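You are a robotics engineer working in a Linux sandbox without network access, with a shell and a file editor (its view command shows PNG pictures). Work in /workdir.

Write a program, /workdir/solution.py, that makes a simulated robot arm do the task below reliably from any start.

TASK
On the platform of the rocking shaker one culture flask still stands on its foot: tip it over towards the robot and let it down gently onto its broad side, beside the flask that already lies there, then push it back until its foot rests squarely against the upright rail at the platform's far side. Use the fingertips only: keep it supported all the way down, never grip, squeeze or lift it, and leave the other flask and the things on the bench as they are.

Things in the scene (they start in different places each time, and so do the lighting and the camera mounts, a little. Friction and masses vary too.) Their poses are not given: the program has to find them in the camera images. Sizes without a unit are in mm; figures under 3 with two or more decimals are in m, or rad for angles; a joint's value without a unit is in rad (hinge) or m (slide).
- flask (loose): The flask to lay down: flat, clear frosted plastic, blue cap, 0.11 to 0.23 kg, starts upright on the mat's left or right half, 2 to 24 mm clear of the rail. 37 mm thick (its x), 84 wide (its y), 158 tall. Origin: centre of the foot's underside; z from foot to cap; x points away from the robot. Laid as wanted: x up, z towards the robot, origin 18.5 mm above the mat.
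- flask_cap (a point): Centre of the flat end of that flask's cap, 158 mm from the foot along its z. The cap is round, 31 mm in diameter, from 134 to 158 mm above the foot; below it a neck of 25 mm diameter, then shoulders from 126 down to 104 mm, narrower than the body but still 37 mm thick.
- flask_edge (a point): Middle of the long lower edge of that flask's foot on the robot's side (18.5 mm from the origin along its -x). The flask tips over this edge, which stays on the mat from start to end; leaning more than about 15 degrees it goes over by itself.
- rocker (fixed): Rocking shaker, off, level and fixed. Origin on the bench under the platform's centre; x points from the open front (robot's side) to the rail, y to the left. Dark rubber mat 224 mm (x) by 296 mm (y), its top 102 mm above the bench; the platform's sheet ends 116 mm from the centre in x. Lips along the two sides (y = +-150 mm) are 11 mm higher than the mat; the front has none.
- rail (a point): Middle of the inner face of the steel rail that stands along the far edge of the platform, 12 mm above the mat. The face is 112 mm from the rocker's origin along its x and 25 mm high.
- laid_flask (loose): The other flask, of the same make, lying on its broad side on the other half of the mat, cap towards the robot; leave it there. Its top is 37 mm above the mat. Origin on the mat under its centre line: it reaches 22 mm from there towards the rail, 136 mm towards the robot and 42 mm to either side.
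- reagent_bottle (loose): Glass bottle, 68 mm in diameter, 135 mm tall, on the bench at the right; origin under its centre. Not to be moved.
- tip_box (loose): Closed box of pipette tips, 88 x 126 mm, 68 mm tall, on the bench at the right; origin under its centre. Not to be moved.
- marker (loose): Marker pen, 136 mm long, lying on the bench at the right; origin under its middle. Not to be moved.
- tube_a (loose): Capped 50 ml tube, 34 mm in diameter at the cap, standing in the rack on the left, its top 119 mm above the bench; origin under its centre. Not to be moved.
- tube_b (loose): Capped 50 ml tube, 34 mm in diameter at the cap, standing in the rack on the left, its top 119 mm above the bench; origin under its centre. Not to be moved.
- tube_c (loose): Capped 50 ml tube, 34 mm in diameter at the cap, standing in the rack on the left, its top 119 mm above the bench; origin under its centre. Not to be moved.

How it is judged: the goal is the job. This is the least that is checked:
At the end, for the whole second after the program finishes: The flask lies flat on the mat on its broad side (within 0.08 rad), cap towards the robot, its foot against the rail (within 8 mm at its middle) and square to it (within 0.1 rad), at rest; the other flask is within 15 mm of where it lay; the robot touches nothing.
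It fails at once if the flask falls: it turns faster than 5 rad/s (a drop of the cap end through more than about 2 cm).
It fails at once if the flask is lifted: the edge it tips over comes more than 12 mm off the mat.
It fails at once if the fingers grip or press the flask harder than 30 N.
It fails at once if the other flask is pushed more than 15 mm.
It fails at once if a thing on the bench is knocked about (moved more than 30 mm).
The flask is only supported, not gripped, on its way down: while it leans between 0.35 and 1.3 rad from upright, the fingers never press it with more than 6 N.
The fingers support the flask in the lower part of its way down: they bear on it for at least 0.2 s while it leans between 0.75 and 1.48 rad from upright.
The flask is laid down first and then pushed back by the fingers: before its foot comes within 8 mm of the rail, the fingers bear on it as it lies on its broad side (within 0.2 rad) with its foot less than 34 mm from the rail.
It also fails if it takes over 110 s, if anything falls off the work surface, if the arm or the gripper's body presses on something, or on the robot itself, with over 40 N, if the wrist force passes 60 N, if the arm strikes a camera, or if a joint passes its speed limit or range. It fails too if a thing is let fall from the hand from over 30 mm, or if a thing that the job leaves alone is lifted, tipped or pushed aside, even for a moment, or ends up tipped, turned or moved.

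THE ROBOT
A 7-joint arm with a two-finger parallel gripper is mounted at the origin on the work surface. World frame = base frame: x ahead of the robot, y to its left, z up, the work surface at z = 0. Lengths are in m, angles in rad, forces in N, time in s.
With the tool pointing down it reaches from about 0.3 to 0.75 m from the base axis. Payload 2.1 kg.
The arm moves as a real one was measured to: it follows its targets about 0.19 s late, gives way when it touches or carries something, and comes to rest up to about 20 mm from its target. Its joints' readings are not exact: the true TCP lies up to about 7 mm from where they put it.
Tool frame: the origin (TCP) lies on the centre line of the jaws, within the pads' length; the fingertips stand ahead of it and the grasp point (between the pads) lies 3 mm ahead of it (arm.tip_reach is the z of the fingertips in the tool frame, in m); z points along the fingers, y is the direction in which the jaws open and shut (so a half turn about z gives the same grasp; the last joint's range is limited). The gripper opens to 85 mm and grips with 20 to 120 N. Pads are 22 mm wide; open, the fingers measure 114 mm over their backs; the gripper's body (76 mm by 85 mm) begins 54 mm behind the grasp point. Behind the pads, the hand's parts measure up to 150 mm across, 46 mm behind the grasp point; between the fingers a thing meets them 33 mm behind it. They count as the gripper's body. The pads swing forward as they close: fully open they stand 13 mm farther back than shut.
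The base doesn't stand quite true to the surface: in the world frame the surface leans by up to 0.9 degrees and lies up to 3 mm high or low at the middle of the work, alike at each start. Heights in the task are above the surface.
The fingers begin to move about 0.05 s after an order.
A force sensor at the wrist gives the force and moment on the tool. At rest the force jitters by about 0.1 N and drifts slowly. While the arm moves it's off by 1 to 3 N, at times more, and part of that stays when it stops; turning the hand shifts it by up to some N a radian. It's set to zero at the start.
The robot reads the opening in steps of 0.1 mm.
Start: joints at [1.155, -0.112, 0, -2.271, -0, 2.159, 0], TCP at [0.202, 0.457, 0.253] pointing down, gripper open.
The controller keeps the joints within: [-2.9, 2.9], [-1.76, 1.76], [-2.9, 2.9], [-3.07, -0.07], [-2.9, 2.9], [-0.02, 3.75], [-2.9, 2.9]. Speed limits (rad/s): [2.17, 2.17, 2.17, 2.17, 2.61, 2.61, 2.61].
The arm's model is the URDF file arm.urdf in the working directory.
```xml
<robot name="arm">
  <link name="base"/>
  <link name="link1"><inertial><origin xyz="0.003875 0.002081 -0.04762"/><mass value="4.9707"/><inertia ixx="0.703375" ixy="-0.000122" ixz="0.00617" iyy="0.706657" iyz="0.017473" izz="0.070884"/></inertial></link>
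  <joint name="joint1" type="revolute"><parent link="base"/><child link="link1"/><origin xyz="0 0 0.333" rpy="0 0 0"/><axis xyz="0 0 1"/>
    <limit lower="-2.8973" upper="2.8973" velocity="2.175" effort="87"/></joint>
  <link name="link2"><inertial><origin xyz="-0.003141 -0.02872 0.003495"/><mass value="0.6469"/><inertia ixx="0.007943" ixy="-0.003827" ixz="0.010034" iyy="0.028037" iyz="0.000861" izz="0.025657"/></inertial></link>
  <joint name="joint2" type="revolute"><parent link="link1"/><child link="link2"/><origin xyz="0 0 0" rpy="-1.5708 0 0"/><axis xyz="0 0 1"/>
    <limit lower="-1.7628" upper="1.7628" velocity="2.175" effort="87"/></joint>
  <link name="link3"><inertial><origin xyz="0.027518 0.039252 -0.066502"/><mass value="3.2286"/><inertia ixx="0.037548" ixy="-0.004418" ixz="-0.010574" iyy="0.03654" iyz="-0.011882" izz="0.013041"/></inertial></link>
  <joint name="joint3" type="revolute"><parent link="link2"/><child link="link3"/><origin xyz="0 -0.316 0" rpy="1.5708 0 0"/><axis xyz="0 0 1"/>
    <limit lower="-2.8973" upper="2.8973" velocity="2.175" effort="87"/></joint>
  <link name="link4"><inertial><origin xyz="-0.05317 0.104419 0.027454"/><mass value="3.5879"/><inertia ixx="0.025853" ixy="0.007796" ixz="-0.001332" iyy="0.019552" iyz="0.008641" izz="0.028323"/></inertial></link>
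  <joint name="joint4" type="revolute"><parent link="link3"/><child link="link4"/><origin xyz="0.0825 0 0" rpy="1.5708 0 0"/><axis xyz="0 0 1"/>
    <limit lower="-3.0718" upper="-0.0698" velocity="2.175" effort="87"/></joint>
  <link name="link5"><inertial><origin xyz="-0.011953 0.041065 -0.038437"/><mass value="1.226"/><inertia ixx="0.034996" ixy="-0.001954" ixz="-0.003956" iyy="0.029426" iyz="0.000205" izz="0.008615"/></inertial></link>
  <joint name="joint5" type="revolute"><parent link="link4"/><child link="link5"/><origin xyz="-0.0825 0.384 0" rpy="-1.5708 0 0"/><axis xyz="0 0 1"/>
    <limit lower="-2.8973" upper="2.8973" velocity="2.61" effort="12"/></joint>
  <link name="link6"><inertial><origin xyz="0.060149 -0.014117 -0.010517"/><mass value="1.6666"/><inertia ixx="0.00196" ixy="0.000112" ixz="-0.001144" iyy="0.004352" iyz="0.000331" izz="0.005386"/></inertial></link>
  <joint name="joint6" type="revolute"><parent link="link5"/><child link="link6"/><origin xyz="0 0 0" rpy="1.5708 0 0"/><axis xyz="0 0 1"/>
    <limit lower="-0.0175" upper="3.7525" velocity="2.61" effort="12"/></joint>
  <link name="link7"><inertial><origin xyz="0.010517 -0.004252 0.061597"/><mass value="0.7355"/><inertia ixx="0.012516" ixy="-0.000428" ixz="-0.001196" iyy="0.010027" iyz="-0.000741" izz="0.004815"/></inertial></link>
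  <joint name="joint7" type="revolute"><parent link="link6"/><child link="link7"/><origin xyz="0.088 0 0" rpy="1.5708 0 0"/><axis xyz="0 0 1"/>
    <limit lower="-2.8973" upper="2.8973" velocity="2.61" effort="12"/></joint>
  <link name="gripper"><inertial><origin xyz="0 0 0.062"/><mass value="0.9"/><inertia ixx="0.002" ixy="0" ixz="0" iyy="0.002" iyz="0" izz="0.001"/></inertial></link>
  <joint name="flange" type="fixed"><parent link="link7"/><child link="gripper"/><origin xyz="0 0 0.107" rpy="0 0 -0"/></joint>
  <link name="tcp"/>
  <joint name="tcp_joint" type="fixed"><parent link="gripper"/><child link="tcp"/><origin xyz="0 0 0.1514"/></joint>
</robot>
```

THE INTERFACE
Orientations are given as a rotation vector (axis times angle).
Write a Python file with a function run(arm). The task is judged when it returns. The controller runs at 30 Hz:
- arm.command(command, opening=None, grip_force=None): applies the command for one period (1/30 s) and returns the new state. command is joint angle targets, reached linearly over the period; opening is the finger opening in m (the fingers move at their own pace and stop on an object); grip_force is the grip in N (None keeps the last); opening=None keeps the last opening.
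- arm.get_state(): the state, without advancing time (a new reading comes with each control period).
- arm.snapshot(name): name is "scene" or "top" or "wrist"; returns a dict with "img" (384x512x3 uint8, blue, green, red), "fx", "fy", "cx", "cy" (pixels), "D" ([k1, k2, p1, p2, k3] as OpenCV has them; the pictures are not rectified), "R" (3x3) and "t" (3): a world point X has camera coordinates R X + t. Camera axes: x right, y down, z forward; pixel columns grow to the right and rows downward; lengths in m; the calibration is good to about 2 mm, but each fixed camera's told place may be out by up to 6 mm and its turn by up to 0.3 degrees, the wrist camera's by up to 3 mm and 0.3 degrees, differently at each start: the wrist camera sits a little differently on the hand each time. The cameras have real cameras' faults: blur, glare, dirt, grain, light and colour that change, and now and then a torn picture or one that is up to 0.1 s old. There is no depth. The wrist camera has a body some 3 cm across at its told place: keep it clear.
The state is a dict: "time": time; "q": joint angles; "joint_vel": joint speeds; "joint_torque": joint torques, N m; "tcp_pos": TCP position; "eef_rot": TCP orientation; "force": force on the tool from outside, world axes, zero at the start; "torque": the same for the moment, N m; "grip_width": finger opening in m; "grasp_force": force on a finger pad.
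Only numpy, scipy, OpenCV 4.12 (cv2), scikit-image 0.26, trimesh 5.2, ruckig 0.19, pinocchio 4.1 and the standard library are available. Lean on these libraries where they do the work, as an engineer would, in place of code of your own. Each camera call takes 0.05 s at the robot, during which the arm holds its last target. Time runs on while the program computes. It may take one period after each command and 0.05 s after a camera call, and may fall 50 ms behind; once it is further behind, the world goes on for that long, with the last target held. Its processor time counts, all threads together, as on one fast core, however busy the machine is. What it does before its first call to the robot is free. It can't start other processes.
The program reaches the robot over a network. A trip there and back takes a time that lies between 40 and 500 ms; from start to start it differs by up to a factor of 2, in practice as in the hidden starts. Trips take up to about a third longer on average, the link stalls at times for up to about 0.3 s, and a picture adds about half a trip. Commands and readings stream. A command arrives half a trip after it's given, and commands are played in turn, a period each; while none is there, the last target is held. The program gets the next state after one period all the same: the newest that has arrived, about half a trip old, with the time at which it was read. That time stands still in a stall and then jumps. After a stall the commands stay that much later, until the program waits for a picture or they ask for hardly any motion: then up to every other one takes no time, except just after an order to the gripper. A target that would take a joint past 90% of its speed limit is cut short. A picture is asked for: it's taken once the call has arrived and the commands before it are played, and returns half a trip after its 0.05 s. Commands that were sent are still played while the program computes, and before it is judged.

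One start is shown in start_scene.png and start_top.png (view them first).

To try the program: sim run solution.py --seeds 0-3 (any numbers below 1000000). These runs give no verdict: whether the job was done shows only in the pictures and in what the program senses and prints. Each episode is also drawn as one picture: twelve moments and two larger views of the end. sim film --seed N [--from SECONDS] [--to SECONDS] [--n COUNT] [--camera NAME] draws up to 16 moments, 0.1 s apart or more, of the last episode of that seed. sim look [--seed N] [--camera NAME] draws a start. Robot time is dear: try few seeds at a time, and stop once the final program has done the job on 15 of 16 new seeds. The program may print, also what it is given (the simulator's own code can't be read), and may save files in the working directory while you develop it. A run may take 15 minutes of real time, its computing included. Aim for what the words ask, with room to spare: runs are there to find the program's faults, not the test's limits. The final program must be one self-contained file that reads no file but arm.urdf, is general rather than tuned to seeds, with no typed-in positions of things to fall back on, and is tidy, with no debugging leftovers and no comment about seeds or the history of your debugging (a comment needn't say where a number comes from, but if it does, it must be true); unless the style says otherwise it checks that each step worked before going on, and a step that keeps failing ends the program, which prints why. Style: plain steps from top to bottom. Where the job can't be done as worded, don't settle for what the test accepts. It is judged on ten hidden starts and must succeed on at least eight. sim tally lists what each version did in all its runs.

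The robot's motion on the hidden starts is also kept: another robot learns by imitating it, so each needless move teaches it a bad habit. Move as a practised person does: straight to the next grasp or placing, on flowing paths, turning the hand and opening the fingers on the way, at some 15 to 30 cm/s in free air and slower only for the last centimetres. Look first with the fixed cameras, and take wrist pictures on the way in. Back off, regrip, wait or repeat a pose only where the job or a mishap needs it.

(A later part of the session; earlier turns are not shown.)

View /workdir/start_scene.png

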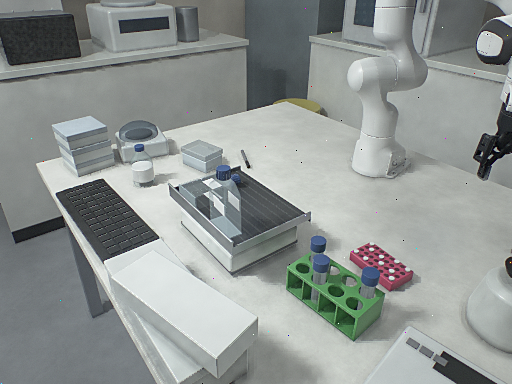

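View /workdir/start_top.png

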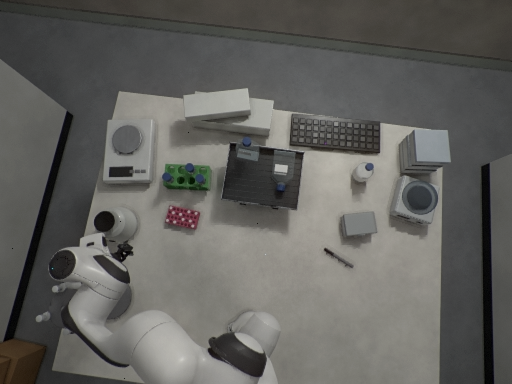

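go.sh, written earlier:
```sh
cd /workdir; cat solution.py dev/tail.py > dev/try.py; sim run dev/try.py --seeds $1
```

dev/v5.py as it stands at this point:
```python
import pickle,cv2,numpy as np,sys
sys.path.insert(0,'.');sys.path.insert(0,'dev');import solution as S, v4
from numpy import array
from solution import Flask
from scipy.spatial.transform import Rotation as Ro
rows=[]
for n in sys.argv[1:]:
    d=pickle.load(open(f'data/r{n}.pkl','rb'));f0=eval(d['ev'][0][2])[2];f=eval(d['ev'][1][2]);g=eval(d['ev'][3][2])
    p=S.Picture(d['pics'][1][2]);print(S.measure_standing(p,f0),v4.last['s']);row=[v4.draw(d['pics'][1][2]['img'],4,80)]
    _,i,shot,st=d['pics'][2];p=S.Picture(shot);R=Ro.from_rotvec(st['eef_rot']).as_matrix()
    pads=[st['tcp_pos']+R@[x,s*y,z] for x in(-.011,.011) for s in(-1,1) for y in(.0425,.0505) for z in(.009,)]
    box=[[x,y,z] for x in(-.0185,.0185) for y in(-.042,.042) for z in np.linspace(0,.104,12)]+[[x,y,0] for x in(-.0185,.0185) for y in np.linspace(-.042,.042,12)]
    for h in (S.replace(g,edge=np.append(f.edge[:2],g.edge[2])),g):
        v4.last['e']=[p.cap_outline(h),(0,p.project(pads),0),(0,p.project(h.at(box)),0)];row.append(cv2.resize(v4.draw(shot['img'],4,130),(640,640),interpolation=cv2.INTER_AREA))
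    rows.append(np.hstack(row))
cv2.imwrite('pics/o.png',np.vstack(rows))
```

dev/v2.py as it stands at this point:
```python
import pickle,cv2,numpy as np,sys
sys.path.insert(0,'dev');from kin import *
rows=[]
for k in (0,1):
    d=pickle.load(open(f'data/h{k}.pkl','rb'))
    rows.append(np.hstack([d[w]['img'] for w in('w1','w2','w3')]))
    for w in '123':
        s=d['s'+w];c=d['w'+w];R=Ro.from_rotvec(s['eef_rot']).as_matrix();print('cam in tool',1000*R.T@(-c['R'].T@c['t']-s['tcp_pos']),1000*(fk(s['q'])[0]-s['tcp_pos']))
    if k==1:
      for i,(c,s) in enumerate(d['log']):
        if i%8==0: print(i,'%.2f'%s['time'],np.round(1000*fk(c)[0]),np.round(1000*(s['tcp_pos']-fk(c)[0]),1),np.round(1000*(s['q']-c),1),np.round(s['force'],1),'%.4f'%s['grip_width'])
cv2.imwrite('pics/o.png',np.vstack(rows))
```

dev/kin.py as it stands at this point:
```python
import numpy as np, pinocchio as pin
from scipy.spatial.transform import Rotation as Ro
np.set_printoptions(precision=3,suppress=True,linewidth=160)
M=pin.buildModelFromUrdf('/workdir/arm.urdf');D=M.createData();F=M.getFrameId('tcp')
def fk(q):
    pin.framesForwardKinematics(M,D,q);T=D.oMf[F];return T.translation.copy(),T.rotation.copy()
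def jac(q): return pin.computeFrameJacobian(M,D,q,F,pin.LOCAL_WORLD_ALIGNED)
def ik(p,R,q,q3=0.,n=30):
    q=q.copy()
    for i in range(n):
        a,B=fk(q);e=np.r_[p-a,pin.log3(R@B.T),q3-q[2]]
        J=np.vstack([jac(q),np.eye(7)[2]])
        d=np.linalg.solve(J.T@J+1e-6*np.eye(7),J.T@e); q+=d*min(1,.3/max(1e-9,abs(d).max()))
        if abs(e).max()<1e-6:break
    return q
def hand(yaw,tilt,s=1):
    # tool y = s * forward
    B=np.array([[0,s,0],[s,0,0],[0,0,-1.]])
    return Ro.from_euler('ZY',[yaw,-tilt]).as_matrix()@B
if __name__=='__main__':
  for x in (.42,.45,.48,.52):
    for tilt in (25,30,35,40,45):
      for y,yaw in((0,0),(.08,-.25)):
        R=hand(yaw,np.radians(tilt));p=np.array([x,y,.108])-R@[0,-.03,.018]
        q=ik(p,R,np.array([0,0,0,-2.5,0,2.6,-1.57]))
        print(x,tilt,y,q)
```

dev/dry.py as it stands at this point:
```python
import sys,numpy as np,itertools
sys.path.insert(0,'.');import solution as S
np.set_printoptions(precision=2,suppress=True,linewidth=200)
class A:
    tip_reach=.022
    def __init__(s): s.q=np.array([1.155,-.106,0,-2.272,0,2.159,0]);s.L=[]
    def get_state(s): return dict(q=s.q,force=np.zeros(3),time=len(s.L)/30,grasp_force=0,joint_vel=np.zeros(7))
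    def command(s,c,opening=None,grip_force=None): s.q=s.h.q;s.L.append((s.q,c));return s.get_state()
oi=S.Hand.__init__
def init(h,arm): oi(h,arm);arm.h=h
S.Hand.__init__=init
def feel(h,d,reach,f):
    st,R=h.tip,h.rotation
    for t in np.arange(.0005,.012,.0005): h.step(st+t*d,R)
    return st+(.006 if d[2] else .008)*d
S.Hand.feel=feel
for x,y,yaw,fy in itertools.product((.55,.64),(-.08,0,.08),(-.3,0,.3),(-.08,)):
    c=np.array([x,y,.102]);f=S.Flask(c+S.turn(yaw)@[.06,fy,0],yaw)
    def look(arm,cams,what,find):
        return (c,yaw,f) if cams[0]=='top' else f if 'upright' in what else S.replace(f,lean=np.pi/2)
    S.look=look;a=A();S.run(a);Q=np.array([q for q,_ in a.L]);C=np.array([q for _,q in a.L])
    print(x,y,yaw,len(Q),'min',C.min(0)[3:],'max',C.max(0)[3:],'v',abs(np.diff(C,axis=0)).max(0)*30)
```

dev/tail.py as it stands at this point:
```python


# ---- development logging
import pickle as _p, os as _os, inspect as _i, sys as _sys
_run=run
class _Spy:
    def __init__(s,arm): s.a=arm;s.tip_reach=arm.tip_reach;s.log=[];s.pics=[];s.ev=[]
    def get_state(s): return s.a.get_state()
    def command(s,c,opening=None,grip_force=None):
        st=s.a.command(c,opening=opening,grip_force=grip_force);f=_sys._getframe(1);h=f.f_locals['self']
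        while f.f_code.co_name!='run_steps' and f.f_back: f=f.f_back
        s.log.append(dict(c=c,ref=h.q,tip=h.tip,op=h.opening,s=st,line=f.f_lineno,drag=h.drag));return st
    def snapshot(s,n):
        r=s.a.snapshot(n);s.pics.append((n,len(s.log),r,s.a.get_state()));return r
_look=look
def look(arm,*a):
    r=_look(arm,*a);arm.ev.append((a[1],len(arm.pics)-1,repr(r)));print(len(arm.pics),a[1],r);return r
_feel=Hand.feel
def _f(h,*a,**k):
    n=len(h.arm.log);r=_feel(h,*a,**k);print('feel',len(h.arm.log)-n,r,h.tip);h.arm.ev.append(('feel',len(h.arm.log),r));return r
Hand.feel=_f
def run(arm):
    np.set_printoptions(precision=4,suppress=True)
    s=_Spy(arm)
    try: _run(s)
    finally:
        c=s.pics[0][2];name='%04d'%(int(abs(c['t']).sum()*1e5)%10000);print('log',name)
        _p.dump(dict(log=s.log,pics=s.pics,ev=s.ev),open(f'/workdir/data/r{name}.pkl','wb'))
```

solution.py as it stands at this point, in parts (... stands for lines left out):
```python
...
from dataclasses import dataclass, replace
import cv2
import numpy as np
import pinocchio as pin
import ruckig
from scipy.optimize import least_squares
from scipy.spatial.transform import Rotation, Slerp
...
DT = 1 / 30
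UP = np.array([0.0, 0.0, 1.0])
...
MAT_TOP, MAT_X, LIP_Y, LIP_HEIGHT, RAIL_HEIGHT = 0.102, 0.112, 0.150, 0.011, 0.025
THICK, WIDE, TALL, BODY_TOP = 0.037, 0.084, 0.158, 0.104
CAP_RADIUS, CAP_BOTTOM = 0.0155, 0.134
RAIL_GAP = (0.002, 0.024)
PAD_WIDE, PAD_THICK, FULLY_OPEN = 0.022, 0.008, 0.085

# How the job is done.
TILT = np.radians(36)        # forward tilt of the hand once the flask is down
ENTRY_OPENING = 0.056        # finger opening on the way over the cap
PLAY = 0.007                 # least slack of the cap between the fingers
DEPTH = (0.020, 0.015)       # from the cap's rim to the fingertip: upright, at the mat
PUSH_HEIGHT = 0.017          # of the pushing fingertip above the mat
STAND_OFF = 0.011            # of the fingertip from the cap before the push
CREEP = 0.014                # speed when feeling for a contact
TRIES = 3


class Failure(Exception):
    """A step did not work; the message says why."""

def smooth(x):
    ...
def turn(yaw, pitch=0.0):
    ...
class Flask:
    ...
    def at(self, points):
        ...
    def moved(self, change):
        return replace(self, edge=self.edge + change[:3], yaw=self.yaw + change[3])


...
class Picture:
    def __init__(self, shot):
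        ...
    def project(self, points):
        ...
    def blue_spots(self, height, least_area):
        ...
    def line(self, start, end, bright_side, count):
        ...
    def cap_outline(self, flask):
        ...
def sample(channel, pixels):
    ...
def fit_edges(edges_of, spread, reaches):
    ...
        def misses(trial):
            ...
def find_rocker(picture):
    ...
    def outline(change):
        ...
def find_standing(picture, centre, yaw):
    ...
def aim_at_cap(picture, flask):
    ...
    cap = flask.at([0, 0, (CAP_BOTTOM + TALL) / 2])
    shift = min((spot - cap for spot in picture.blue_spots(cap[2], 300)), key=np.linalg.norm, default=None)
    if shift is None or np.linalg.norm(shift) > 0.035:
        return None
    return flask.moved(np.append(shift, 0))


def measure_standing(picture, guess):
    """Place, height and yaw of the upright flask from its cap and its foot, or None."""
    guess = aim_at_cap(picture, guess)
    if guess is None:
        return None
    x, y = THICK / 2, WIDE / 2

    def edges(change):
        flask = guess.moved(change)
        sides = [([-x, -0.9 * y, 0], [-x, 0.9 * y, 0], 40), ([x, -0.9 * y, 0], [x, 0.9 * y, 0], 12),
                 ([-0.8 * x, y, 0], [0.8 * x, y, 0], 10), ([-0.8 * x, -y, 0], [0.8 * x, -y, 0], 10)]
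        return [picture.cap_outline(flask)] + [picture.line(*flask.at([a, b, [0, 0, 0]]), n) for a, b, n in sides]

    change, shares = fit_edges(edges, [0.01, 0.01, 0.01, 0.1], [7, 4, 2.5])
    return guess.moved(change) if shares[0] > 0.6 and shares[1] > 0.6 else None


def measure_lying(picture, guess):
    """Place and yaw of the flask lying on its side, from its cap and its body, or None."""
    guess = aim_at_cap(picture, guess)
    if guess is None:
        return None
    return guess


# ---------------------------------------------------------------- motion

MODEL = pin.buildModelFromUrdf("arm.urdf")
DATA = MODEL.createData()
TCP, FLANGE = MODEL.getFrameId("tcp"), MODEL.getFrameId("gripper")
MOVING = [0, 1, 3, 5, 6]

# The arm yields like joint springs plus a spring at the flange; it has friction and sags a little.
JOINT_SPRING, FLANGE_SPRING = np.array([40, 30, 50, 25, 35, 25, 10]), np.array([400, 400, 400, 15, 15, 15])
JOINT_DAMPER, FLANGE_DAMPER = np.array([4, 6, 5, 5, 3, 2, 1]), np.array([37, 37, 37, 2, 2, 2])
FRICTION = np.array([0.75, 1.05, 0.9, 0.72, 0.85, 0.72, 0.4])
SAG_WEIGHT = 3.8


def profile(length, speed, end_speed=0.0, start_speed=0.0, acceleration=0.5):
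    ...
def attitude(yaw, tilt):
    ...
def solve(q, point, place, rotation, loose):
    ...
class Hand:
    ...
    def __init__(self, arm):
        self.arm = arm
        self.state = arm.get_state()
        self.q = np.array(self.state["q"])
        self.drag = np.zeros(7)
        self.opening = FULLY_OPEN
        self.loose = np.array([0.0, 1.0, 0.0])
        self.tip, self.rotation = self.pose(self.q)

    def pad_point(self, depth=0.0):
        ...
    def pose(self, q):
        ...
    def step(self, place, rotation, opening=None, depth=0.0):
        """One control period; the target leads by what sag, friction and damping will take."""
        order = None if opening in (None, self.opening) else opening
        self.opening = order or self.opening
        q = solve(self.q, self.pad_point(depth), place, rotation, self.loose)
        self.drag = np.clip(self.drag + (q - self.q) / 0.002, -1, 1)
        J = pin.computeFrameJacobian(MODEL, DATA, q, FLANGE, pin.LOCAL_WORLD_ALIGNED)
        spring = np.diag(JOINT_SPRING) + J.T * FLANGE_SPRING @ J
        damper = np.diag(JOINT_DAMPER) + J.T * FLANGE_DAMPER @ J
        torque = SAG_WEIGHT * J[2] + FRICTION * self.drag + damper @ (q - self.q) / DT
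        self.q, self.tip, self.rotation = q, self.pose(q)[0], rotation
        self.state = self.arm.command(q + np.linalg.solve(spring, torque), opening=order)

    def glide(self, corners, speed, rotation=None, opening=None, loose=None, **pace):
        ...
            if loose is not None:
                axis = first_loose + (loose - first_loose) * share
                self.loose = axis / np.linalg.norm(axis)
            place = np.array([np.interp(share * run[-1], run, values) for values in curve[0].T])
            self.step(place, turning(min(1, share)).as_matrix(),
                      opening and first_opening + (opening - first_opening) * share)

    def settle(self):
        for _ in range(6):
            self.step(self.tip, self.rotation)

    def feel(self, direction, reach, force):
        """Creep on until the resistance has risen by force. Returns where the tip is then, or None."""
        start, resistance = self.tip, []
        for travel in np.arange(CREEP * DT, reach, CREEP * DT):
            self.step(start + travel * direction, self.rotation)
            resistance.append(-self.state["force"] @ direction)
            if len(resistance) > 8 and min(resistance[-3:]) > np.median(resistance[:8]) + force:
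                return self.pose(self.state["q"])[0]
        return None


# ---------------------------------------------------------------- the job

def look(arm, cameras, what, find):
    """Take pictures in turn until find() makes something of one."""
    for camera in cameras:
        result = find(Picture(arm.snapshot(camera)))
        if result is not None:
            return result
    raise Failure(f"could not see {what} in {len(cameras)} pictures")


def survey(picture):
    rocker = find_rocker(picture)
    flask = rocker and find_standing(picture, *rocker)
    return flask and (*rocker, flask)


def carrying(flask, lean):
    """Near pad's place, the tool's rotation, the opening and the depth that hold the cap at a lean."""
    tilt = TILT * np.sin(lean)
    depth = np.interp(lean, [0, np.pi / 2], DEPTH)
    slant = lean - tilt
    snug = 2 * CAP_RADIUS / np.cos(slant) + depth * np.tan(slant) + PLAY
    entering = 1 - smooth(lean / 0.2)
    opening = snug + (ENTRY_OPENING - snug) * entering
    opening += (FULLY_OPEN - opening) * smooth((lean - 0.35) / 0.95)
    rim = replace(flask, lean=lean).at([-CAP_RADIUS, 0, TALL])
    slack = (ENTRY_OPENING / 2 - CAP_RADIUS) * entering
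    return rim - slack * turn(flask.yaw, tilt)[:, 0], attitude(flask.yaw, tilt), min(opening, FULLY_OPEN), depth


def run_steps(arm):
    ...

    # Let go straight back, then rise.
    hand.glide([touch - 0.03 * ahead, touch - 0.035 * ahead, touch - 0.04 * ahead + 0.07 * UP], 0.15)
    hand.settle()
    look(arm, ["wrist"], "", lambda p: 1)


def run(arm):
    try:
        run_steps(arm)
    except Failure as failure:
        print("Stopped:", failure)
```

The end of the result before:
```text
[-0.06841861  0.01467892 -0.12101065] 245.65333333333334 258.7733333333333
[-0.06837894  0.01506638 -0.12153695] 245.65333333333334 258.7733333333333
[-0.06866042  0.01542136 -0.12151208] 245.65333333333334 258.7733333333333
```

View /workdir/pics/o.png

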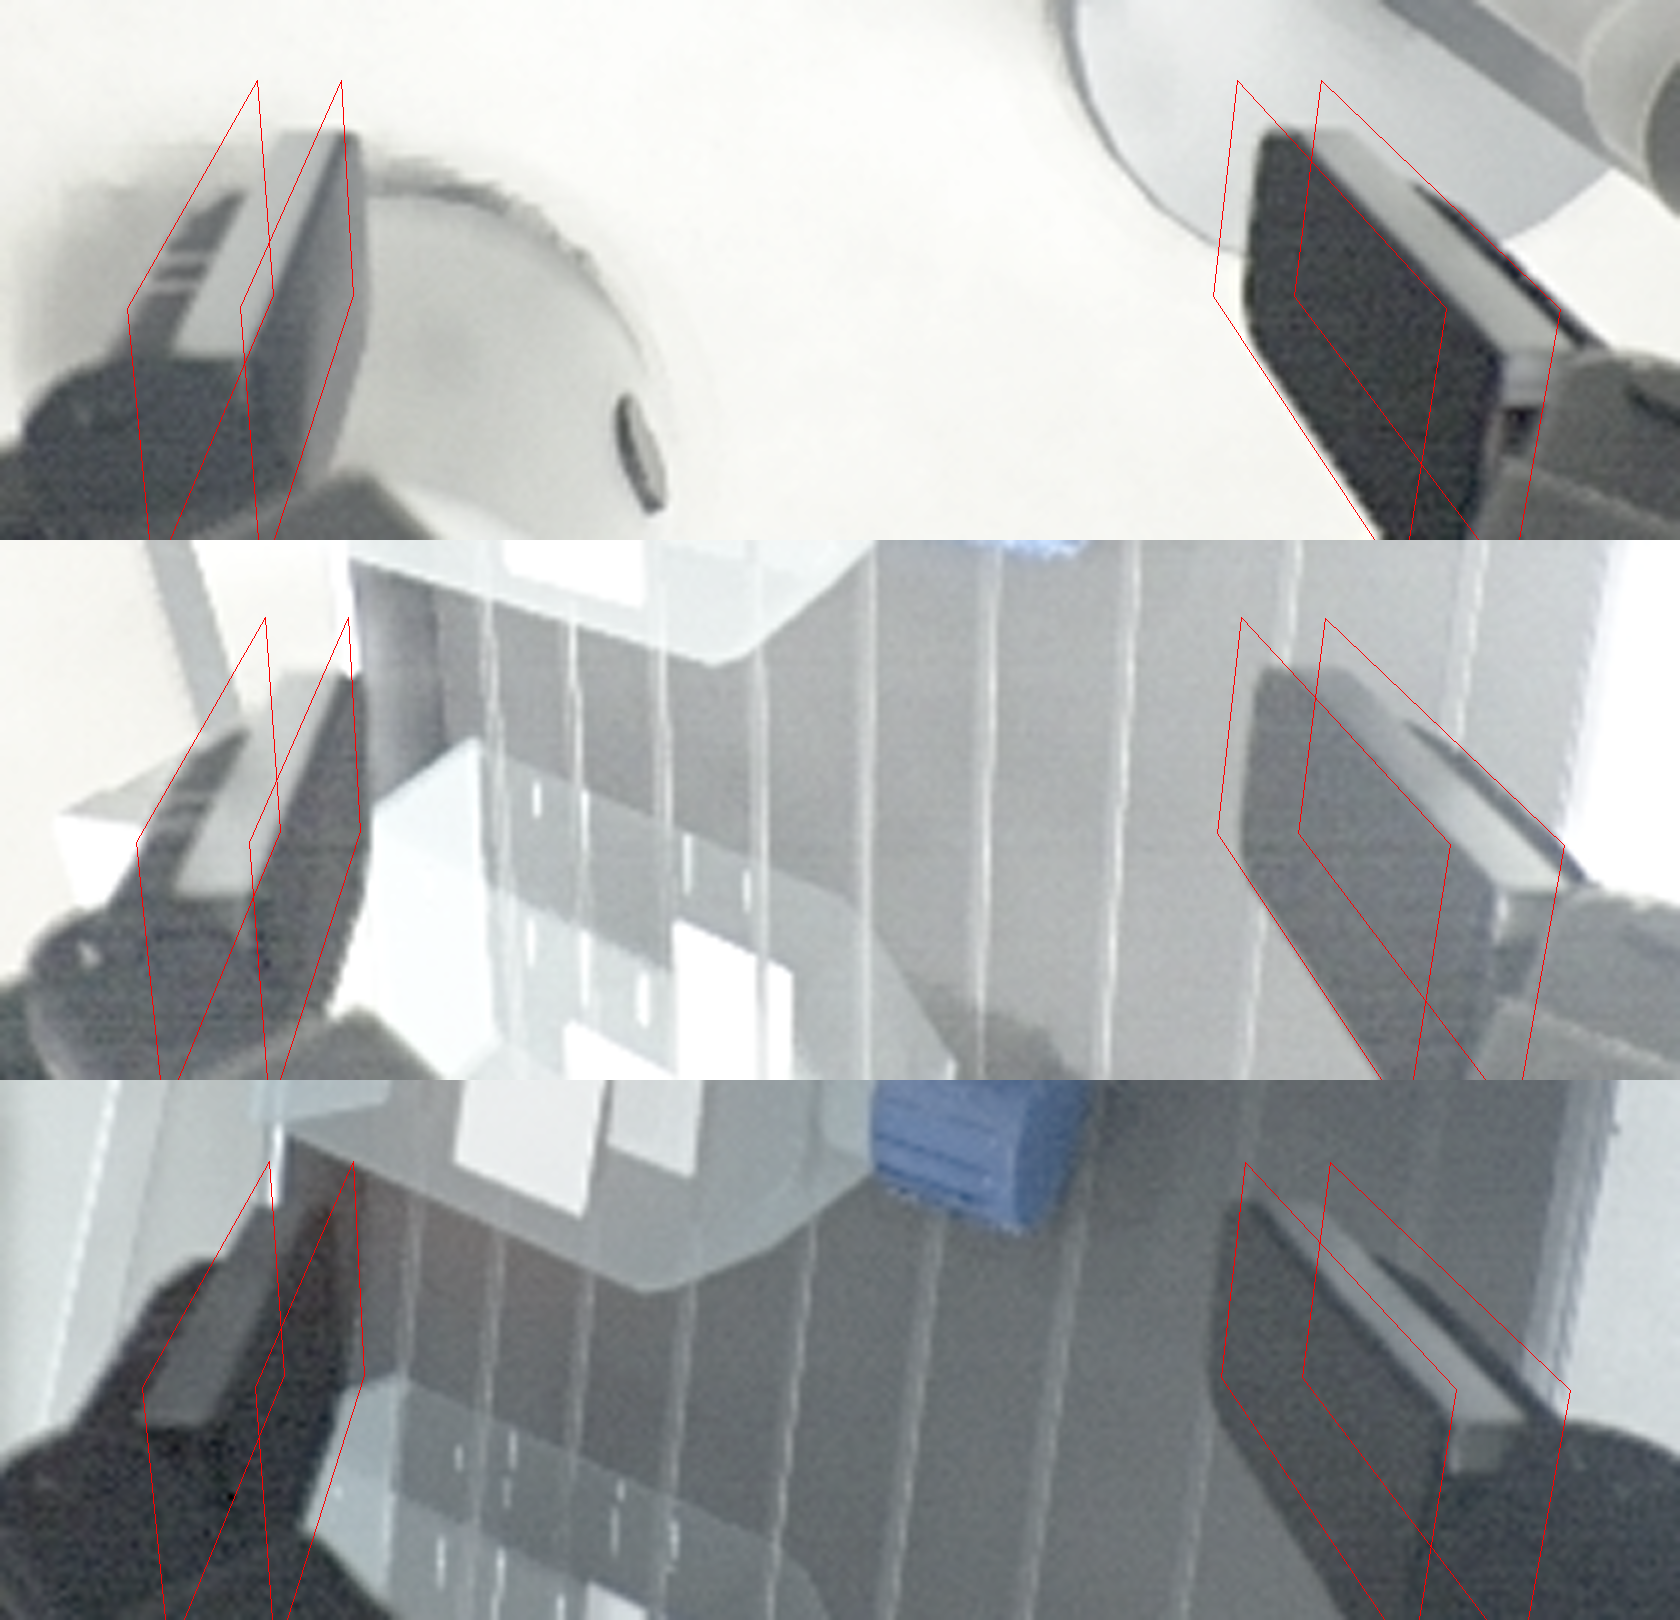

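```bash
cd /workdir; cat > dev/v7.py <<'E'
import pickle,cv2,numpy as np,sys
sys.path.insert(0,'.');sys.path.insert(0,'dev');import solution as S, v4
from numpy import array
from solution import Flask
from scipy.spatial.transform import Rotation as Ro
class G:
    def __init__(s,f,c): s.f=f;s.c=c
    def at(s,P):
        o=s.f.at([0,0,0]);T=S.turn(s.f.yaw);return (s.f.at(P)-o)@(T@Ro.from_rotvec(s.c[3:6]).as_matrix()@T.T).T+o+T@s.c[:3]
rows=[];x,y=.0185,.042
for n in sys.argv[1:]:
    d=pickle.load(open(f'data/r{n}.pkl','rb'));f=eval(d['ev'][1][2]);g=eval(d['ev'][3][2]);row=[]
    p=S.Picture(d['pics'][1][2])
    def e(c):
        h=G(f,c);sides=[([-x,-.9*y,0],[-x,.9*y,0],40),([x,-.9*y,0],[x,.9*y,0],20),([-.8*x,y,0],[.8*x,y,0],15),([-.8*x,-y,0],[.8*x,-y,0],15)]
        return [p.cap_outline(h)]+[p.line(*h.at([a,b,[0,0,0]]),k) for a,b,k in sides]
    c,s=S.fit_edges(e,[.02]*3+[.1]*3,[5,4,3,2]);print(n,'stand',c*1e3,np.round(s,2),'mat',g.edge[2],f.edge[2]);row.append(v4.draw(d['pics'][1][2]['img'],6,65))
    p=S.Picture(d['pics'][2][2]);g0=S.replace(g,edge=np.append(f.edge[:2],g.edge[2]))
    def e(c):
        h=G(g,c);sides=[([-x,-y,.005],[-x,-y,.095],30),([x,-.9*y,0],[x,.5*y,0],30),([x,y,.08],[x,y,.1],10)]
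        return [p.cap_outline(h)]+[p.line(*h.at([a,b,[0,0,.05]]),k) for a,b,k in sides]
    c,s=S.fit_edges(e,[.02]*3+[.1]*3,[7,4,3,2]);print(n,'lie',c*1e3,np.round(s,2),S.turn(f.yaw).T@(g.edge-g0.edge)*1e3);row.append(v4.draw(d['pics'][2][2]['img'],3,130))
    rows.append(np.hstack(row))
cv2.imwrite('pics/o.png',np.vstack(rows))
E
python3 dev/v7.py 7200 0895
```

View /workdir/pics/o.png

```text
7200 stand [ -0.0792  -3.956    1.9193 -23.5454  -5.4858   1.2913] [1. 1. 0. 0. 1.] mat 0.1042 0.1033
7200 lie [  0.1969   3.1452   3.1392   2.5935 -35.6011  11.0129] [0.96 1.   1.   1.  ] [0.2954 6.5904 0.    ]
0895 stand [ -0.0061  -3.3425  -0.573  -24.6687   2.9649  -4.0482] [0.98 1.   0.   0.   1.  ] mat 0.104 0.1058
0895 lie [  0.2534   1.7875   4.1074  -3.9389 -32.2686   9.3367] [0.98 1.   1.   1.  ] [4.4062 8.1157 0.    ]
```

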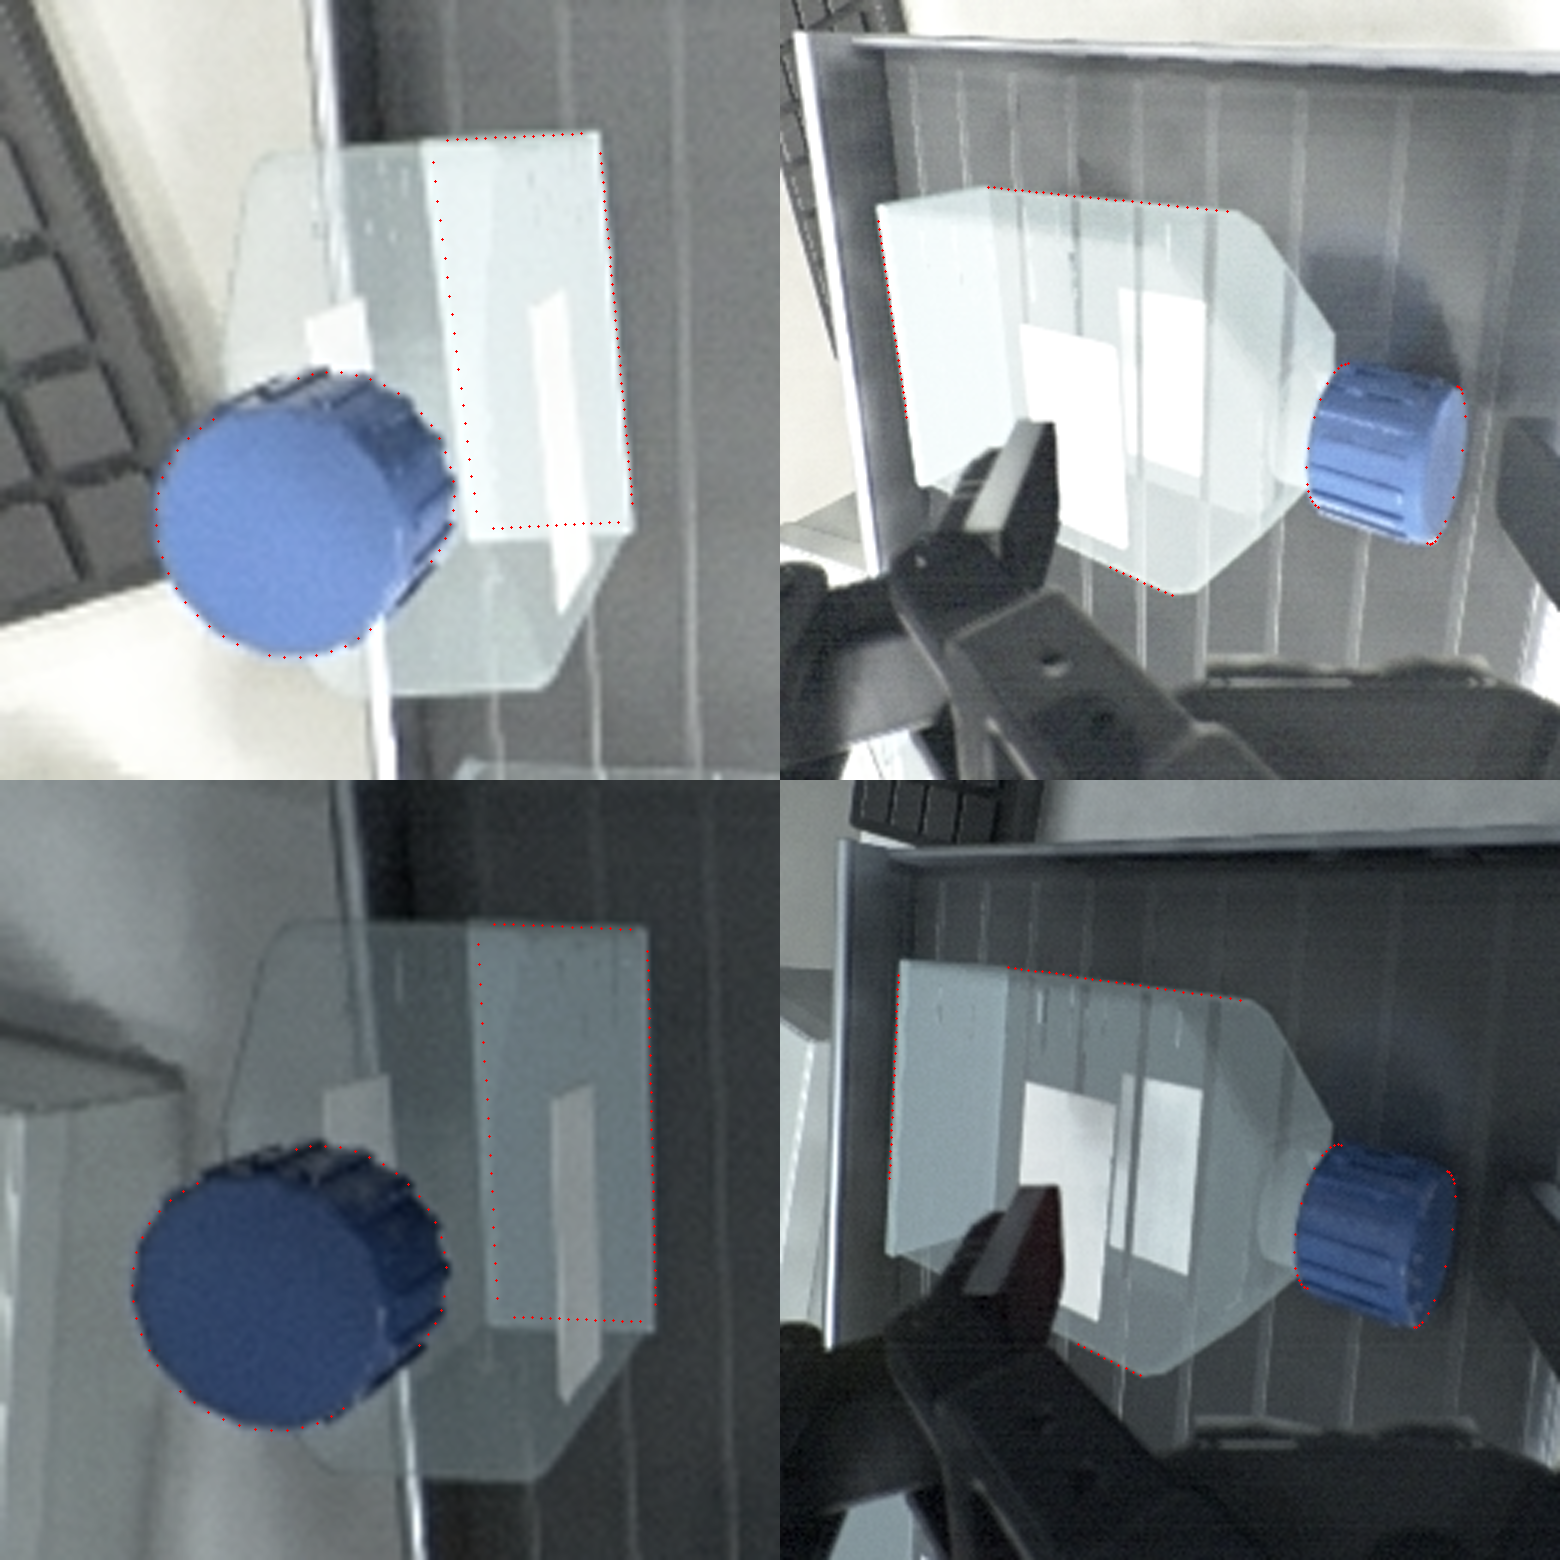

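```bash
cd /workdir; python3 - <<'E'
s=open('solution.py').read()
def rep(a,b):
    global s
    assert s.count(a)==1,a
    s=s.replace(a,b)
rep('''        return replace(self, edge=self.edge + change[:3], yaw=self.yaw + change[3])''',
'''        return Flask(self.edge + change[:3], self.yaw + change[3], self.lean + sum(change[4:]))''')
a=s.index('def measure_standing');b=s.index('# ---------------------------------------------------------------- motion')
s=s[:a]+'''def measure_standing(picture, guess):
    """Place, height and yaw of the upright flask from its cap and the edge of its foot, or None."""
    guess = aim_at_cap(picture, guess)
    if guess is None:
        return None
    foot = [[-THICK / 2, -0.45 * WIDE, 0], [-THICK / 2, 0.45 * WIDE, 0], [0, 0, 0]]

    def edges(change):
        flask = guess.moved(change)
        return [picture.cap_outline(flask), picture.line(*flask.at(foot), 40)]

    change, shares = fit_edges(edges, [0.01, 0.01, 0.01, 0.1], [8, 4, 2.5])
    return guess.moved(change) if min(shares) > 0.6 else None


def measure_lying(picture, guess):
    """Pose of the lying flask from its cap, its right side and the top of its foot, or None."""
    guess = aim_at_cap(picture, guess)
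    if guess is None:
        return None
    over_body = (picture.eye - guess.edge) @ turn(guess.yaw)[:, 1] > -WIDE / 2
    outer = THICK / 2 if over_body else -THICK / 2
    side = [[outer, -WIDE / 2, 0.05 * BODY_TOP], [outer, -WIDE / 2, 0.9 * BODY_TOP], [outer, 0, BODY_TOP / 2]]
    foot = [[THICK / 2, -0.45 * WIDE, 0], [THICK / 2, 0.1 * WIDE, 0], [THICK / 2, 0, BODY_TOP]]

    def edges(change):
        flask = guess.moved(change)
        return [picture.cap_outline(flask), picture.line(*flask.at(side), 40), picture.line(*flask.at(foot), 20)]

    change, shares = fit_edges(edges, [0.01, 0.01, 0.004, 0.1, 0.03], [10, 6, 3])
    return guess.moved(change) if min(shares[:2]) > 0.6 else None


'''+s[b:]
rep("        self.drag = np.zeros(7)\n","        self.velocity = np.zeros(7)\n        self.drag = np.zeros(7)\n")
rep('''sag, friction and damping will take''','''sag, friction, damping and inertia take''')
rep('''        torque = SAG_WEIGHT * J[2] + FRICTION * self.drag + damper @ (q - self.q) / DT
        self.q, self.tip, self.rotation = q, self.pose(q)[0], rotation
        self.state = self.arm.command(q + np.linalg.solve(spring, torque), opening=order)
''','''        velocity = (q - self.q) / DT
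        inertia = pin.crba(MODEL, DATA, q) @ (velocity - self.velocity) / DT
        torque = SAG_WEIGHT * J[2] + FRICTION * self.drag + damper @ velocity + inertia
        self.q, self.velocity, self.tip, self.rotation = q, velocity, self.pose(q)[0], rotation
        self.state = self.arm.command(q + np.linalg.solve(spring, torque), opening=order)
        if self.state["grasp_force"] > PAD_LIMIT:
            self.give_in()
            self.settle()
            raise Failure("the fingers ran into something")
''')
a=s.index('    def settle');b=s.index('# ---------------------------------------------------------------- the job')
s=s[:a]+'''    def settle(self):
        for _ in range(4):
            self.step(self.tip, self.rotation)

    def give_in(self):
        """Take the place where the fingertip was stopped as the target, which unloads it."""
        self.tip = self.pose(self.state["q"])[0]
        self.q = solve(self.q, self.pad_point(), self.tip, self.rotation, self.loose)
        self.velocity, self.drag = np.zeros(7), np.zeros(7)

    def feel(self, direction, reach, rise):
        """Creep on until the pad force has risen by so much. Returns the force before, or None."""
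        start, forces = self.tip, []
        for travel in np.arange(CREEP * DT, reach, CREEP * DT):
            self.step(start + travel * direction, self.rotation)
            forces.append(self.state["grasp_force"])
            before = np.median(forces[:5])
            if forces[-1] > before + rise:
                self.give_in()
                return before
        return None


'''+s[b:]
rep('''            self.give_in()
            self.settle()
            raise''','''            self.arm.command(self.state["q"])
            raise''')
a=s.index('def carrying');b=s.index('def run(arm)')
s=s[:a]+'''def carrying(flask, lean, last_tilt):
    """Near pad's place, the tool's rotation, the opening and the depth that hold the cap at a lean."""
    tilt = last_tilt * np.sin(lean)
    depth = np.interp(lean, [0, np.pi / 2], DEPTH)
    slant = lean - tilt
    snug = 2 * CAP_RADIUS / np.cos(slant) + depth * np.tan(slant) + PLAY
    entering = 1 - smooth(lean / 0.2)
    opening = snug + (ENTRY_OPENING - snug) * entering
    opening += (FULLY_OPEN - opening) * smooth((lean - 0.35) / 0.95)
    rim = replace(flask, lean=lean).at([-CAP_RADIUS, 0, TALL])
    slack = (ENTRY_OPENING / 2 - CAP_RADIUS) * entering
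    return rim - slack * turn(flask.yaw, tilt)[:, 0], attitude(flask.yaw, tilt), min(opening, FULLY_OPEN), depth


def choose_tilt(hand, flask):
    """The greatest tilt that the wrist allows in front of the laid flask's cap."""
    place = flask.edge - (TALL + 0.03) * turn(flask.yaw)[:, 0]
    for tilt in TILTS:
        try:
            solve(hand.q, np.array([0, -FULLY_OPEN / 2, 0]), place, attitude(flask.yaw, tilt), hand.loose)
            return tilt
        except Failure:
            continue
    raise Failure("the wrist cannot tilt far enough to let the flask down")


def push_back(hand, flask, rail, rocker_yaw, tilt):
    """Push on the cap's end until the foot meets the rail, steering the flask square like a trailer."""
    ahead, axis = turn(rocker_yaw)[:, 0], turn(flask.yaw)[:, 0]
    cap = np.append(flask.at([0, 0, TALL])[:2], hand.push_level)
    travel = max(0.0, rail - ahead @ cap - TALL * (ahead @ axis) - 0.006)
    near_rail = cap + (TURNING_BASE + travel / 2) * axis - (TURNING_BASE - travel / 2) * ahead
    hand.glide([cap - 0.008 * axis, cap - 0.003 * axis], 0.05, attitude(flask.yaw, tilt), end_speed=0.03)
    hand.glide([near_rail], 0.05, attitude(rocker_yaw, tilt), start_speed=0.03, end_speed=CREEP, acceleration=0.2)
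    if hand.feel(ahead, 0.03, 1.0) is None:
        raise Failure("the flask did not meet the rail")


def run_steps(arm):
    hand = Hand(arm)

    # Find the rocker and the upright flask from above.
    centre, rocker_yaw, flask = look(arm, "top", "the rocker with an upright flask", survey)
    ahead, left = turn(rocker_yaw)[:, 0], turn(rocker_yaw)[:, 1]
    gap = np.clip(MAT_X - THICK - ahead @ (flask.edge - centre), *RAIL_GAP)

    # Go towards the cap and measure the flask with the wrist camera on the way in.
    view = flask.at([0, 0, TALL]) - 0.125 * ahead + 0.02 * left + 0.045 * UP
    hand.glide([view], 0.28, attitude(rocker_yaw, 0), ENTRY_OPENING)
    hand.settle()
    flask = look(arm, "wrist", "the upright flask", measure_standing, flask)
    rail = ahead @ flask.edge + THICK + gap
    tilt = choose_tilt(hand, flask)

    # Take the cap loosely between the fingers.
    place, rotation, _, depth = carrying(flask, 0.0, tilt)
    entry = place - depth * UP
    hand.glide([entry + 0.062 * UP, entry], 0.16, rotation, acceleration=0.35)

    # Tip the flask over and carry the cap down until the fingertip meets the mat.
    last_lean = np.arccos((DEPTH[1] * np.cos(tilt) + PAD_THICK * np.sin(tilt) + 0.007) / TALL)
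    for share in profile(TALL * last_lean, 0.08, CREEP, acceleration=0.16):
        hand.step(*carrying(flask, share * last_lean, tilt))
    load = hand.feel(-UP, 0.028, 0.5)
    if load is None:
        raise Failure("the fingertip did not find the mat")
    if load < 0.03:
        raise Failure("the flask did not come down on the finger")
    mat = hand.tip[2] - abs(hand.pose(hand.q)[1][2]) @ [PAD_WIDE / 2, PAD_THICK, 0]
    flask = Flask(np.append(flask.edge[:2], mat), flask.yaw, np.pi / 2)

    # Slide the finger out, so that the cap runs down the pad, and bring it up before the cap's end.
    clear = hand.tip - (DEPTH[1] * np.sin(tilt) + STAND_OFF) * turn(flask.yaw)[:, 0]
    hand.push_level = mat + PUSH_HEIGHT
    hand.glide([clear], 0.022, end_speed=0.015, acceleration=0.2) if False else None
    hand.glide([clear, clear, clear, np.append(clear[:2], mat + PUSH_HEIGHT)], 0.024, loose=attitude(0, tilt)[0])
    hand.settle()
    flask = look(arm, "wrist", "the flask lying on the mat", measure_lying, flask)

    # Push it back against the rail, let go straight back, rise and look at the result.
    push_back(hand, flask, rail, rocker_yaw, tilt)
    flask = Flask(np.append(hand.tip[:2], mat) + TALL * ahead, rocker_yaw, np.pi / 2)
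    hand.glide([hand.tip - 0.04 * ahead, hand.tip - 0.035 * ahead + 0.06 * UP], 0.15)
    hand.settle()
    flask = look(arm, "wrist", "the flask at the rail", measure_lying, flask)
    print("gap", rail - ahead @ flask.edge, "skew", flask.yaw - rocker_yaw, "tilt", tilt)


'''+s[b:]
rep("    hand.glide([clear], 0.022, end_speed=0.015, acceleration=0.2) if False else None\n","")
rep('''def look(arm, cameras, what, find):
    """Take pictures in turn until find() makes something of one."""
    for camera in cameras:
        result = find(Picture(arm.snapshot(camera)))
        if result is not None:
            return result
    raise Failure(f"could not see {what} in {len(cameras)} pictures")''','''def look(arm, camera, what, find, *hints):
    """Take pictures until find() makes something of one."""
    for _ in range(TRIES):
        result = find(Picture(arm.snapshot(camera)), *hints)
        if result is not None:
            return result
    raise Failure(f"could not see {what} in {TRIES} pictures")''')
rep("TILT = np.radians(36)        # forward tilt of the hand once the flask is down","TILTS = np.radians([36, 33, 30])  # forward tilt of the hand once the flask is down, best first")
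rep("CREEP = 0.014  ","CREEP = 0.012  ")
rep("TRIES = 3","TURNING_BASE = 0.135         # from the cap's end to the point that the pushed flask turns about\nPAD_LIMIT = 9.0              # pad force, in N, at which everything stops\nTRIES = 3")
open('solution.py','w').write(s)
E
cat > dev/v8.py <<'E'
import pickle,cv2,numpy as np,sys
sys.path.insert(0,'.');sys.path.insert(0,'dev');import solution as S, v4
from numpy import array
from solution import Flask
for n in sys.argv[1:]:
    d=pickle.load(open(f'data/r{n}.pkl','rb'));c,ry,f0=eval(d['ev'][0][2]);f=eval(d['ev'][1][2])
    f=S.measure_standing(S.Picture(d['pics'][1][2]),f0);print(f,v4.last['s'])
    g=S.measure_lying(S.Picture(d['pics'][2][2]),S.replace(f,lean=np.pi/2));print(g,v4.last['s'])
    tip=d['ev'][4][2]
    g=S.measure_lying(S.Picture(d['pics'][3][2]),Flask(np.append(tip[:2],.104)+.158*S.turn(ry)[:,0],ry,np.pi/2));print(g,v4.last['s'],ry)
E
python3 dev/v8.py 7200 0895
python3 - <<'E'
import numpy as np,pinocchio as pin
M=pin.buildModelFromUrdf('/workdir/arm.urdf');A=pin.crba(M,M.createData(),np.ones(7)*.3);print(np.allclose(A,A.T))
E
sed -i "s/cams\[0\]=='top'/cams=='top'/; s/what,find)/what,find,*a)/; s/return st+.*/return 1./" dev/dry.py; python3 dev/dry.py | grep -v ^gap
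```

```text
Flask(edge=array([ 0.6417, -0.1113,  0.103 ]), yaw=np.float64(-0.20047551992719237), lean=0.0) [0.9 1. ]
Flask(edge=array([ 0.6446, -0.102 ,  0.1073]), yaw=np.float64(-0.18808654209963538), lean=np.float64(1.604627917990047)) [0.98 1.   1.  ]
Flask(edge=array([ 0.6917, -0.1183,  0.1076]), yaw=np.float64(-0.24954969316757283), lean=np.float64(1.6142162179445072)) [0.96 1.   1.  ] -0.24598686871118153
Flask(edge=array([ 0.669 , -0.0093,  0.106 ]), yaw=np.float64(0.1892825768615702), lean=0.0) [0.94 1.  ]
Flask(edge=array([0.6723, 0.0014, 0.1081]), yaw=np.float64(0.19890833040608072), lean=np.float64(1.6021090104446145)) [1. 1. 1.]
Flask(edge=array([0.719 , 0.01  , 0.1071]), yaw=np.float64(0.14026853833402997), lean=np.float64(1.6289017607680873)) [1.   0.98 0.85] 0.22033650831550322
True
0.55 -0.08 -0.3 428 min [-2.94 -0.    1.91 -1.58] max [-1.72  0.    3.54 -0.  ] v [0.7  1.   0.06 0.67 0.04 1.11 0.75]
0.55 -0.08 0 430 min [-2.87 -0.01  1.89 -1.99] max [-1.62  0.01  3.58 -0.  ] v [0.68 0.97 0.11 0.69 0.11 1.38 0.84]
0.55 -0.08 0.3 432 min [-2.81 -0.01  1.87 -2.38] max [-1.55  0.01  3.68 -0.  ] v [0.66 0.84 0.13 0.69 0.1  1.14 0.93]
0.55 0 -0.3 421 min [-2.99 -0.    1.93 -1.45] max [-1.8   0.01  3.57 -0.  ] v [0.66 1.08 0.08 0.66 0.08 1.25 0.72]
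0.55 0 0 422 min [-2.92 -0.01  1.91 -1.79] max [-1.69  0.    3.55 -0.  ] v [0.65 0.98 0.08 0.68 0.08 1.09 0.83]
0.55 0 0.3 425 min [-2.87 -0.01  1.89 -2.21] max [-1.61  0.01  3.67 -0.  ] v [0.62 0.91 0.11 0.69 0.11 1.21 0.93]
0.55 0.08 -0.3 413 min [-3.01 -0.01  1.93 -1.32] max [-1.83  0.01  3.64 -0.  ] v [0.63 1.1  0.1  0.65 0.11 1.14 0.71]
0.55 0.08 0 416 min [-2.94  0.    1.91 -1.59] max [-1.72  0.    3.54 -0.  ] v [0.62 1.   0.06 0.67 0.06 1.1  0.82]
0.55 0.08 0.3 418 min [-2.87 -0.01  1.89 -2.01] max [-1.62  0.01  3.58 -0.  ] v [0.59 0.97 0.1  0.69 0.11 1.34 0.93]
0.64 -0.08 -0.3 433 min [-2.67 -0.    1.78 -1.54] max [-1.24  0.01  3.44 -0.  ] v [0.64 0.76 0.06 0.81 0.04 1.03 0.69]
0.64 -0.08 0 435 min [-2.6  -0.01  1.73 -1.93] max [-1.07  0.01  3.45 -0.  ] v [0.63 0.72 0.1  0.91 0.11 1.28 0.79]
0.64 -0.08 0.3 437 min [-2.56 -0.01  1.68 -2.35] max [-0.94  0.01  3.63 -0.  ] v [0.62 0.69 0.13 0.99 0.12 1.18 0.88]
0.64 0 -0.3 427 min [-2.72 -0.    1.81 -1.43] max [-1.34  0.01  3.48 -0.  ] v [0.62 0.8  0.09 0.77 0.1  0.98 0.66]
0.64 0 0 428 min [-2.64 -0.01  1.76 -1.76] max [-1.18  0.    3.44 -0.  ] v [0.61 0.75 0.07 0.84 0.09 1.13 0.78]
0.64 0 0.3 430 min [-2.59 -0.01  1.71 -2.18] max [-1.04  0.01  3.53 -0.  ] v [0.6  0.71 0.13 0.93 0.14 0.96 0.88]
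0.64 0.08 -0.3 419 min [-2.74 -0.01  1.83 -1.32] max [-1.39  0.01  3.54 -0.  ] v [0.59 0.81 0.11 0.75 0.13 1.12 0.7 ]
0.64 0.08 0 423 min [-2.66  0.    1.77 -1.59] max [-1.21  0.    3.44 -0.  ] v [0.58 0.75 0.06 0.82 0.06 1.05 0.77]
0.64 0.08 0.3 424 min [-2.59 -0.01  1.72 -2.  ] max [-1.05  0.01  3.47 -0.  ] v [0.57 0.71 0.12 0.93 0.13 1.18 0.89]
```

```bash
cd /workdir; sed -i "s/print('feel',len(h.arm.log)-n,r,h.tip);h.arm.ev.append(('feel',len(h.arm.log),r))/print('feel',len(h.arm.log)-n,r,h.tip);h.arm.ev.append(('feel',len(h.arm.log),h.tip))/" dev/tail.py; bash dev/go.sh 1-4
```

```text
seed 1: ran (17.98 s, 0.05 s of it while the program computed)
  peaks (forces smoothed over 0.04 s; joint_speed as a share of its limit): {'wrist_N': 12.18, 'joint_speed': 0.34}
  printed:
    1 the rocker with an upright flask (array([0.5827, 0.0614, 0.102 ]), np.float64(0.22033650831550322), Flask(edge=array([0.6603, 0.0025, 0.102 ]), yaw=np.float64(0.22033650831550322), lean=0.0))
    2 the upright flask Flask(edge=array([ 0.6692, -0.0094,  0.1057]), yaw=np.float64(0.19265907740293872), lean=0.0)
    feel 29 0.30868501402437687 [ 0.5239 -0.039   0.1101]
    3 the flask lying on the mat Flask(edge=array([0.6721, 0.0013, 0.1081]), yaw=np.float64(0.19237251210309764), lean=np.float64(1.6075495251464937))
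    feel 40 0.9172586860950105 [ 0.5633 -0.0233  0.1204]
    4 the flask at the rail Flask(edge=array([0.7212, 0.0081, 0.1074]), yaw=np.float64(0.2072990338661158), lean=np.float64(1.6129014255929408))
    gap -0.005357299634245916 skew -0.01303747444938741 tilt 0.6283185307179586
    log 0895
seed 2: ran (17.28 s, 0.05 s of it while the program computed)
  peaks (forces smoothed over 0.04 s; joint_speed as a share of its limit): {'wrist_N': 9.41, 'joint_speed': 0.31}
  printed:
    1 the rocker with an upright flask (array([ 0.5865, -0.0254,  0.102 ]), np.float64(-0.21436374471617622), Flask(edge=array([ 0.6269, -0.1049,  0.102 ]), yaw=np.float64(-0.21436374471617622), lean=0.0))
    2 the upright flask Flask(edge=array([ 0.6226, -0.1055,  0.1032]), yaw=np.float64(-0.3290470968601741), lean=0.0)
    feel 27 0.26589972898364067 [ 0.4833 -0.0563  0.1093]
    3 the flask lying on the mat Flask(edge=array([ 0.6278, -0.0957,  0.1054]), yaw=np.float64(-0.3148567980713335), lean=np.float64(1.5940735208861192))
    feel 24 0.8548604175157948 [ 0.5228 -0.0723  0.1195]
    4 the flask at the rail Flask(edge=array([ 0.677 , -0.1103,  0.1054]), yaw=np.float64(-0.23046198665909243), lean=np.float64(1.6073091401418436))
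    gap 0.0013984063355719778 skew -0.016098241942916203 tilt 0.6283185307179586
    log 4251
seed 3: ran (17.67 s, 0.05 s of it while the program computed)
  peaks (forces smoothed over 0.04 s; joint_speed as a share of its limit): {'wrist_N': 10.04, 'joint_speed': 0.32}
  printed:
    1 the rocker with an upright flask (array([ 0.5729, -0.0345,  0.102 ]), np.float64(0.036130643324479544), Flask(edge=array([ 0.6388, -0.1065,  0.102 ]), yaw=np.float64(0.036130643324479544), lean=0.0))
    2 the upright flask Flask(edge=array([ 0.636 , -0.107 ,  0.1038]), yaw=np.float64(-0.06184457519912505), lean=0.0)
    feel 25 0.2761181350797415 [ 0.4882 -0.0982  0.1094]
    3 the flask lying on the mat Flask(edge=array([ 0.6395, -0.0978,  0.1075]), yaw=np.float64(-0.051382966203934205), lean=np.float64(1.6094349241418968))
    feel 33 0.8989285700954497 [ 0.5275 -0.1017  0.1202]
    4 the flask at the rail Flask(edge=array([ 0.6868, -0.0956,  0.1074]), yaw=np.float64(0.0455886301753074), lean=np.float64(1.6260820454723708))
    gap -0.0023757511087396654 skew 0.009457986850827854 tilt 0.6283185307179586
    log 9369
seed 4: ran (18.07 s)
  peaks (forces smoothed over 0.04 s; joint_speed as a share of its limit): {'wrist_N': 10.58, 'joint_speed': 0.34}
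  printed:
    1 the rocker with an upright flask (array([0.607 , 0.0031, 0.102 ]), np.float64(-0.21439076625828912), Flask(edge=array([ 0.6592, -0.0779,  0.102 ]), yaw=np.float64(-0.21439076625828912), lean=0.0))
    2 the upright flask Flask(edge=array([ 0.6629, -0.0858,  0.1012]), yaw=np.float64(-0.3018645548139893), lean=0.0)
    feel 21 0.30571061186492443 [ 0.5222 -0.0404  0.11  ]
    3 the flask lying on the mat Flask(edge=array([ 0.6679, -0.0755,  0.1047]), yaw=np.float64(-0.28499129983881505), lean=np.float64(1.5998688898455076))
    feel 37 0.6522456522361608 [ 0.5557 -0.0502  0.1205]
    4 the flask at the rail Flask(edge=array([ 0.7123, -0.0879,  0.1044]), yaw=np.float64(-0.2255085630340584), lean=np.float64(1.6086334455675342))
    gap -0.005011274408681543 skew -0.011117796775769268 tilt 0.6283185307179586
    log 7455
seed 1 drawn, picture: /workdir/pics/film_9_1.png
seed 2 drawn, picture: /workdir/pics/film_9_2.png
seed 3 drawn, picture: /workdir/pics/film_9_3.png
seed 4 drawn, picture: /workdir/pics/film_9_4.png
4 run
```

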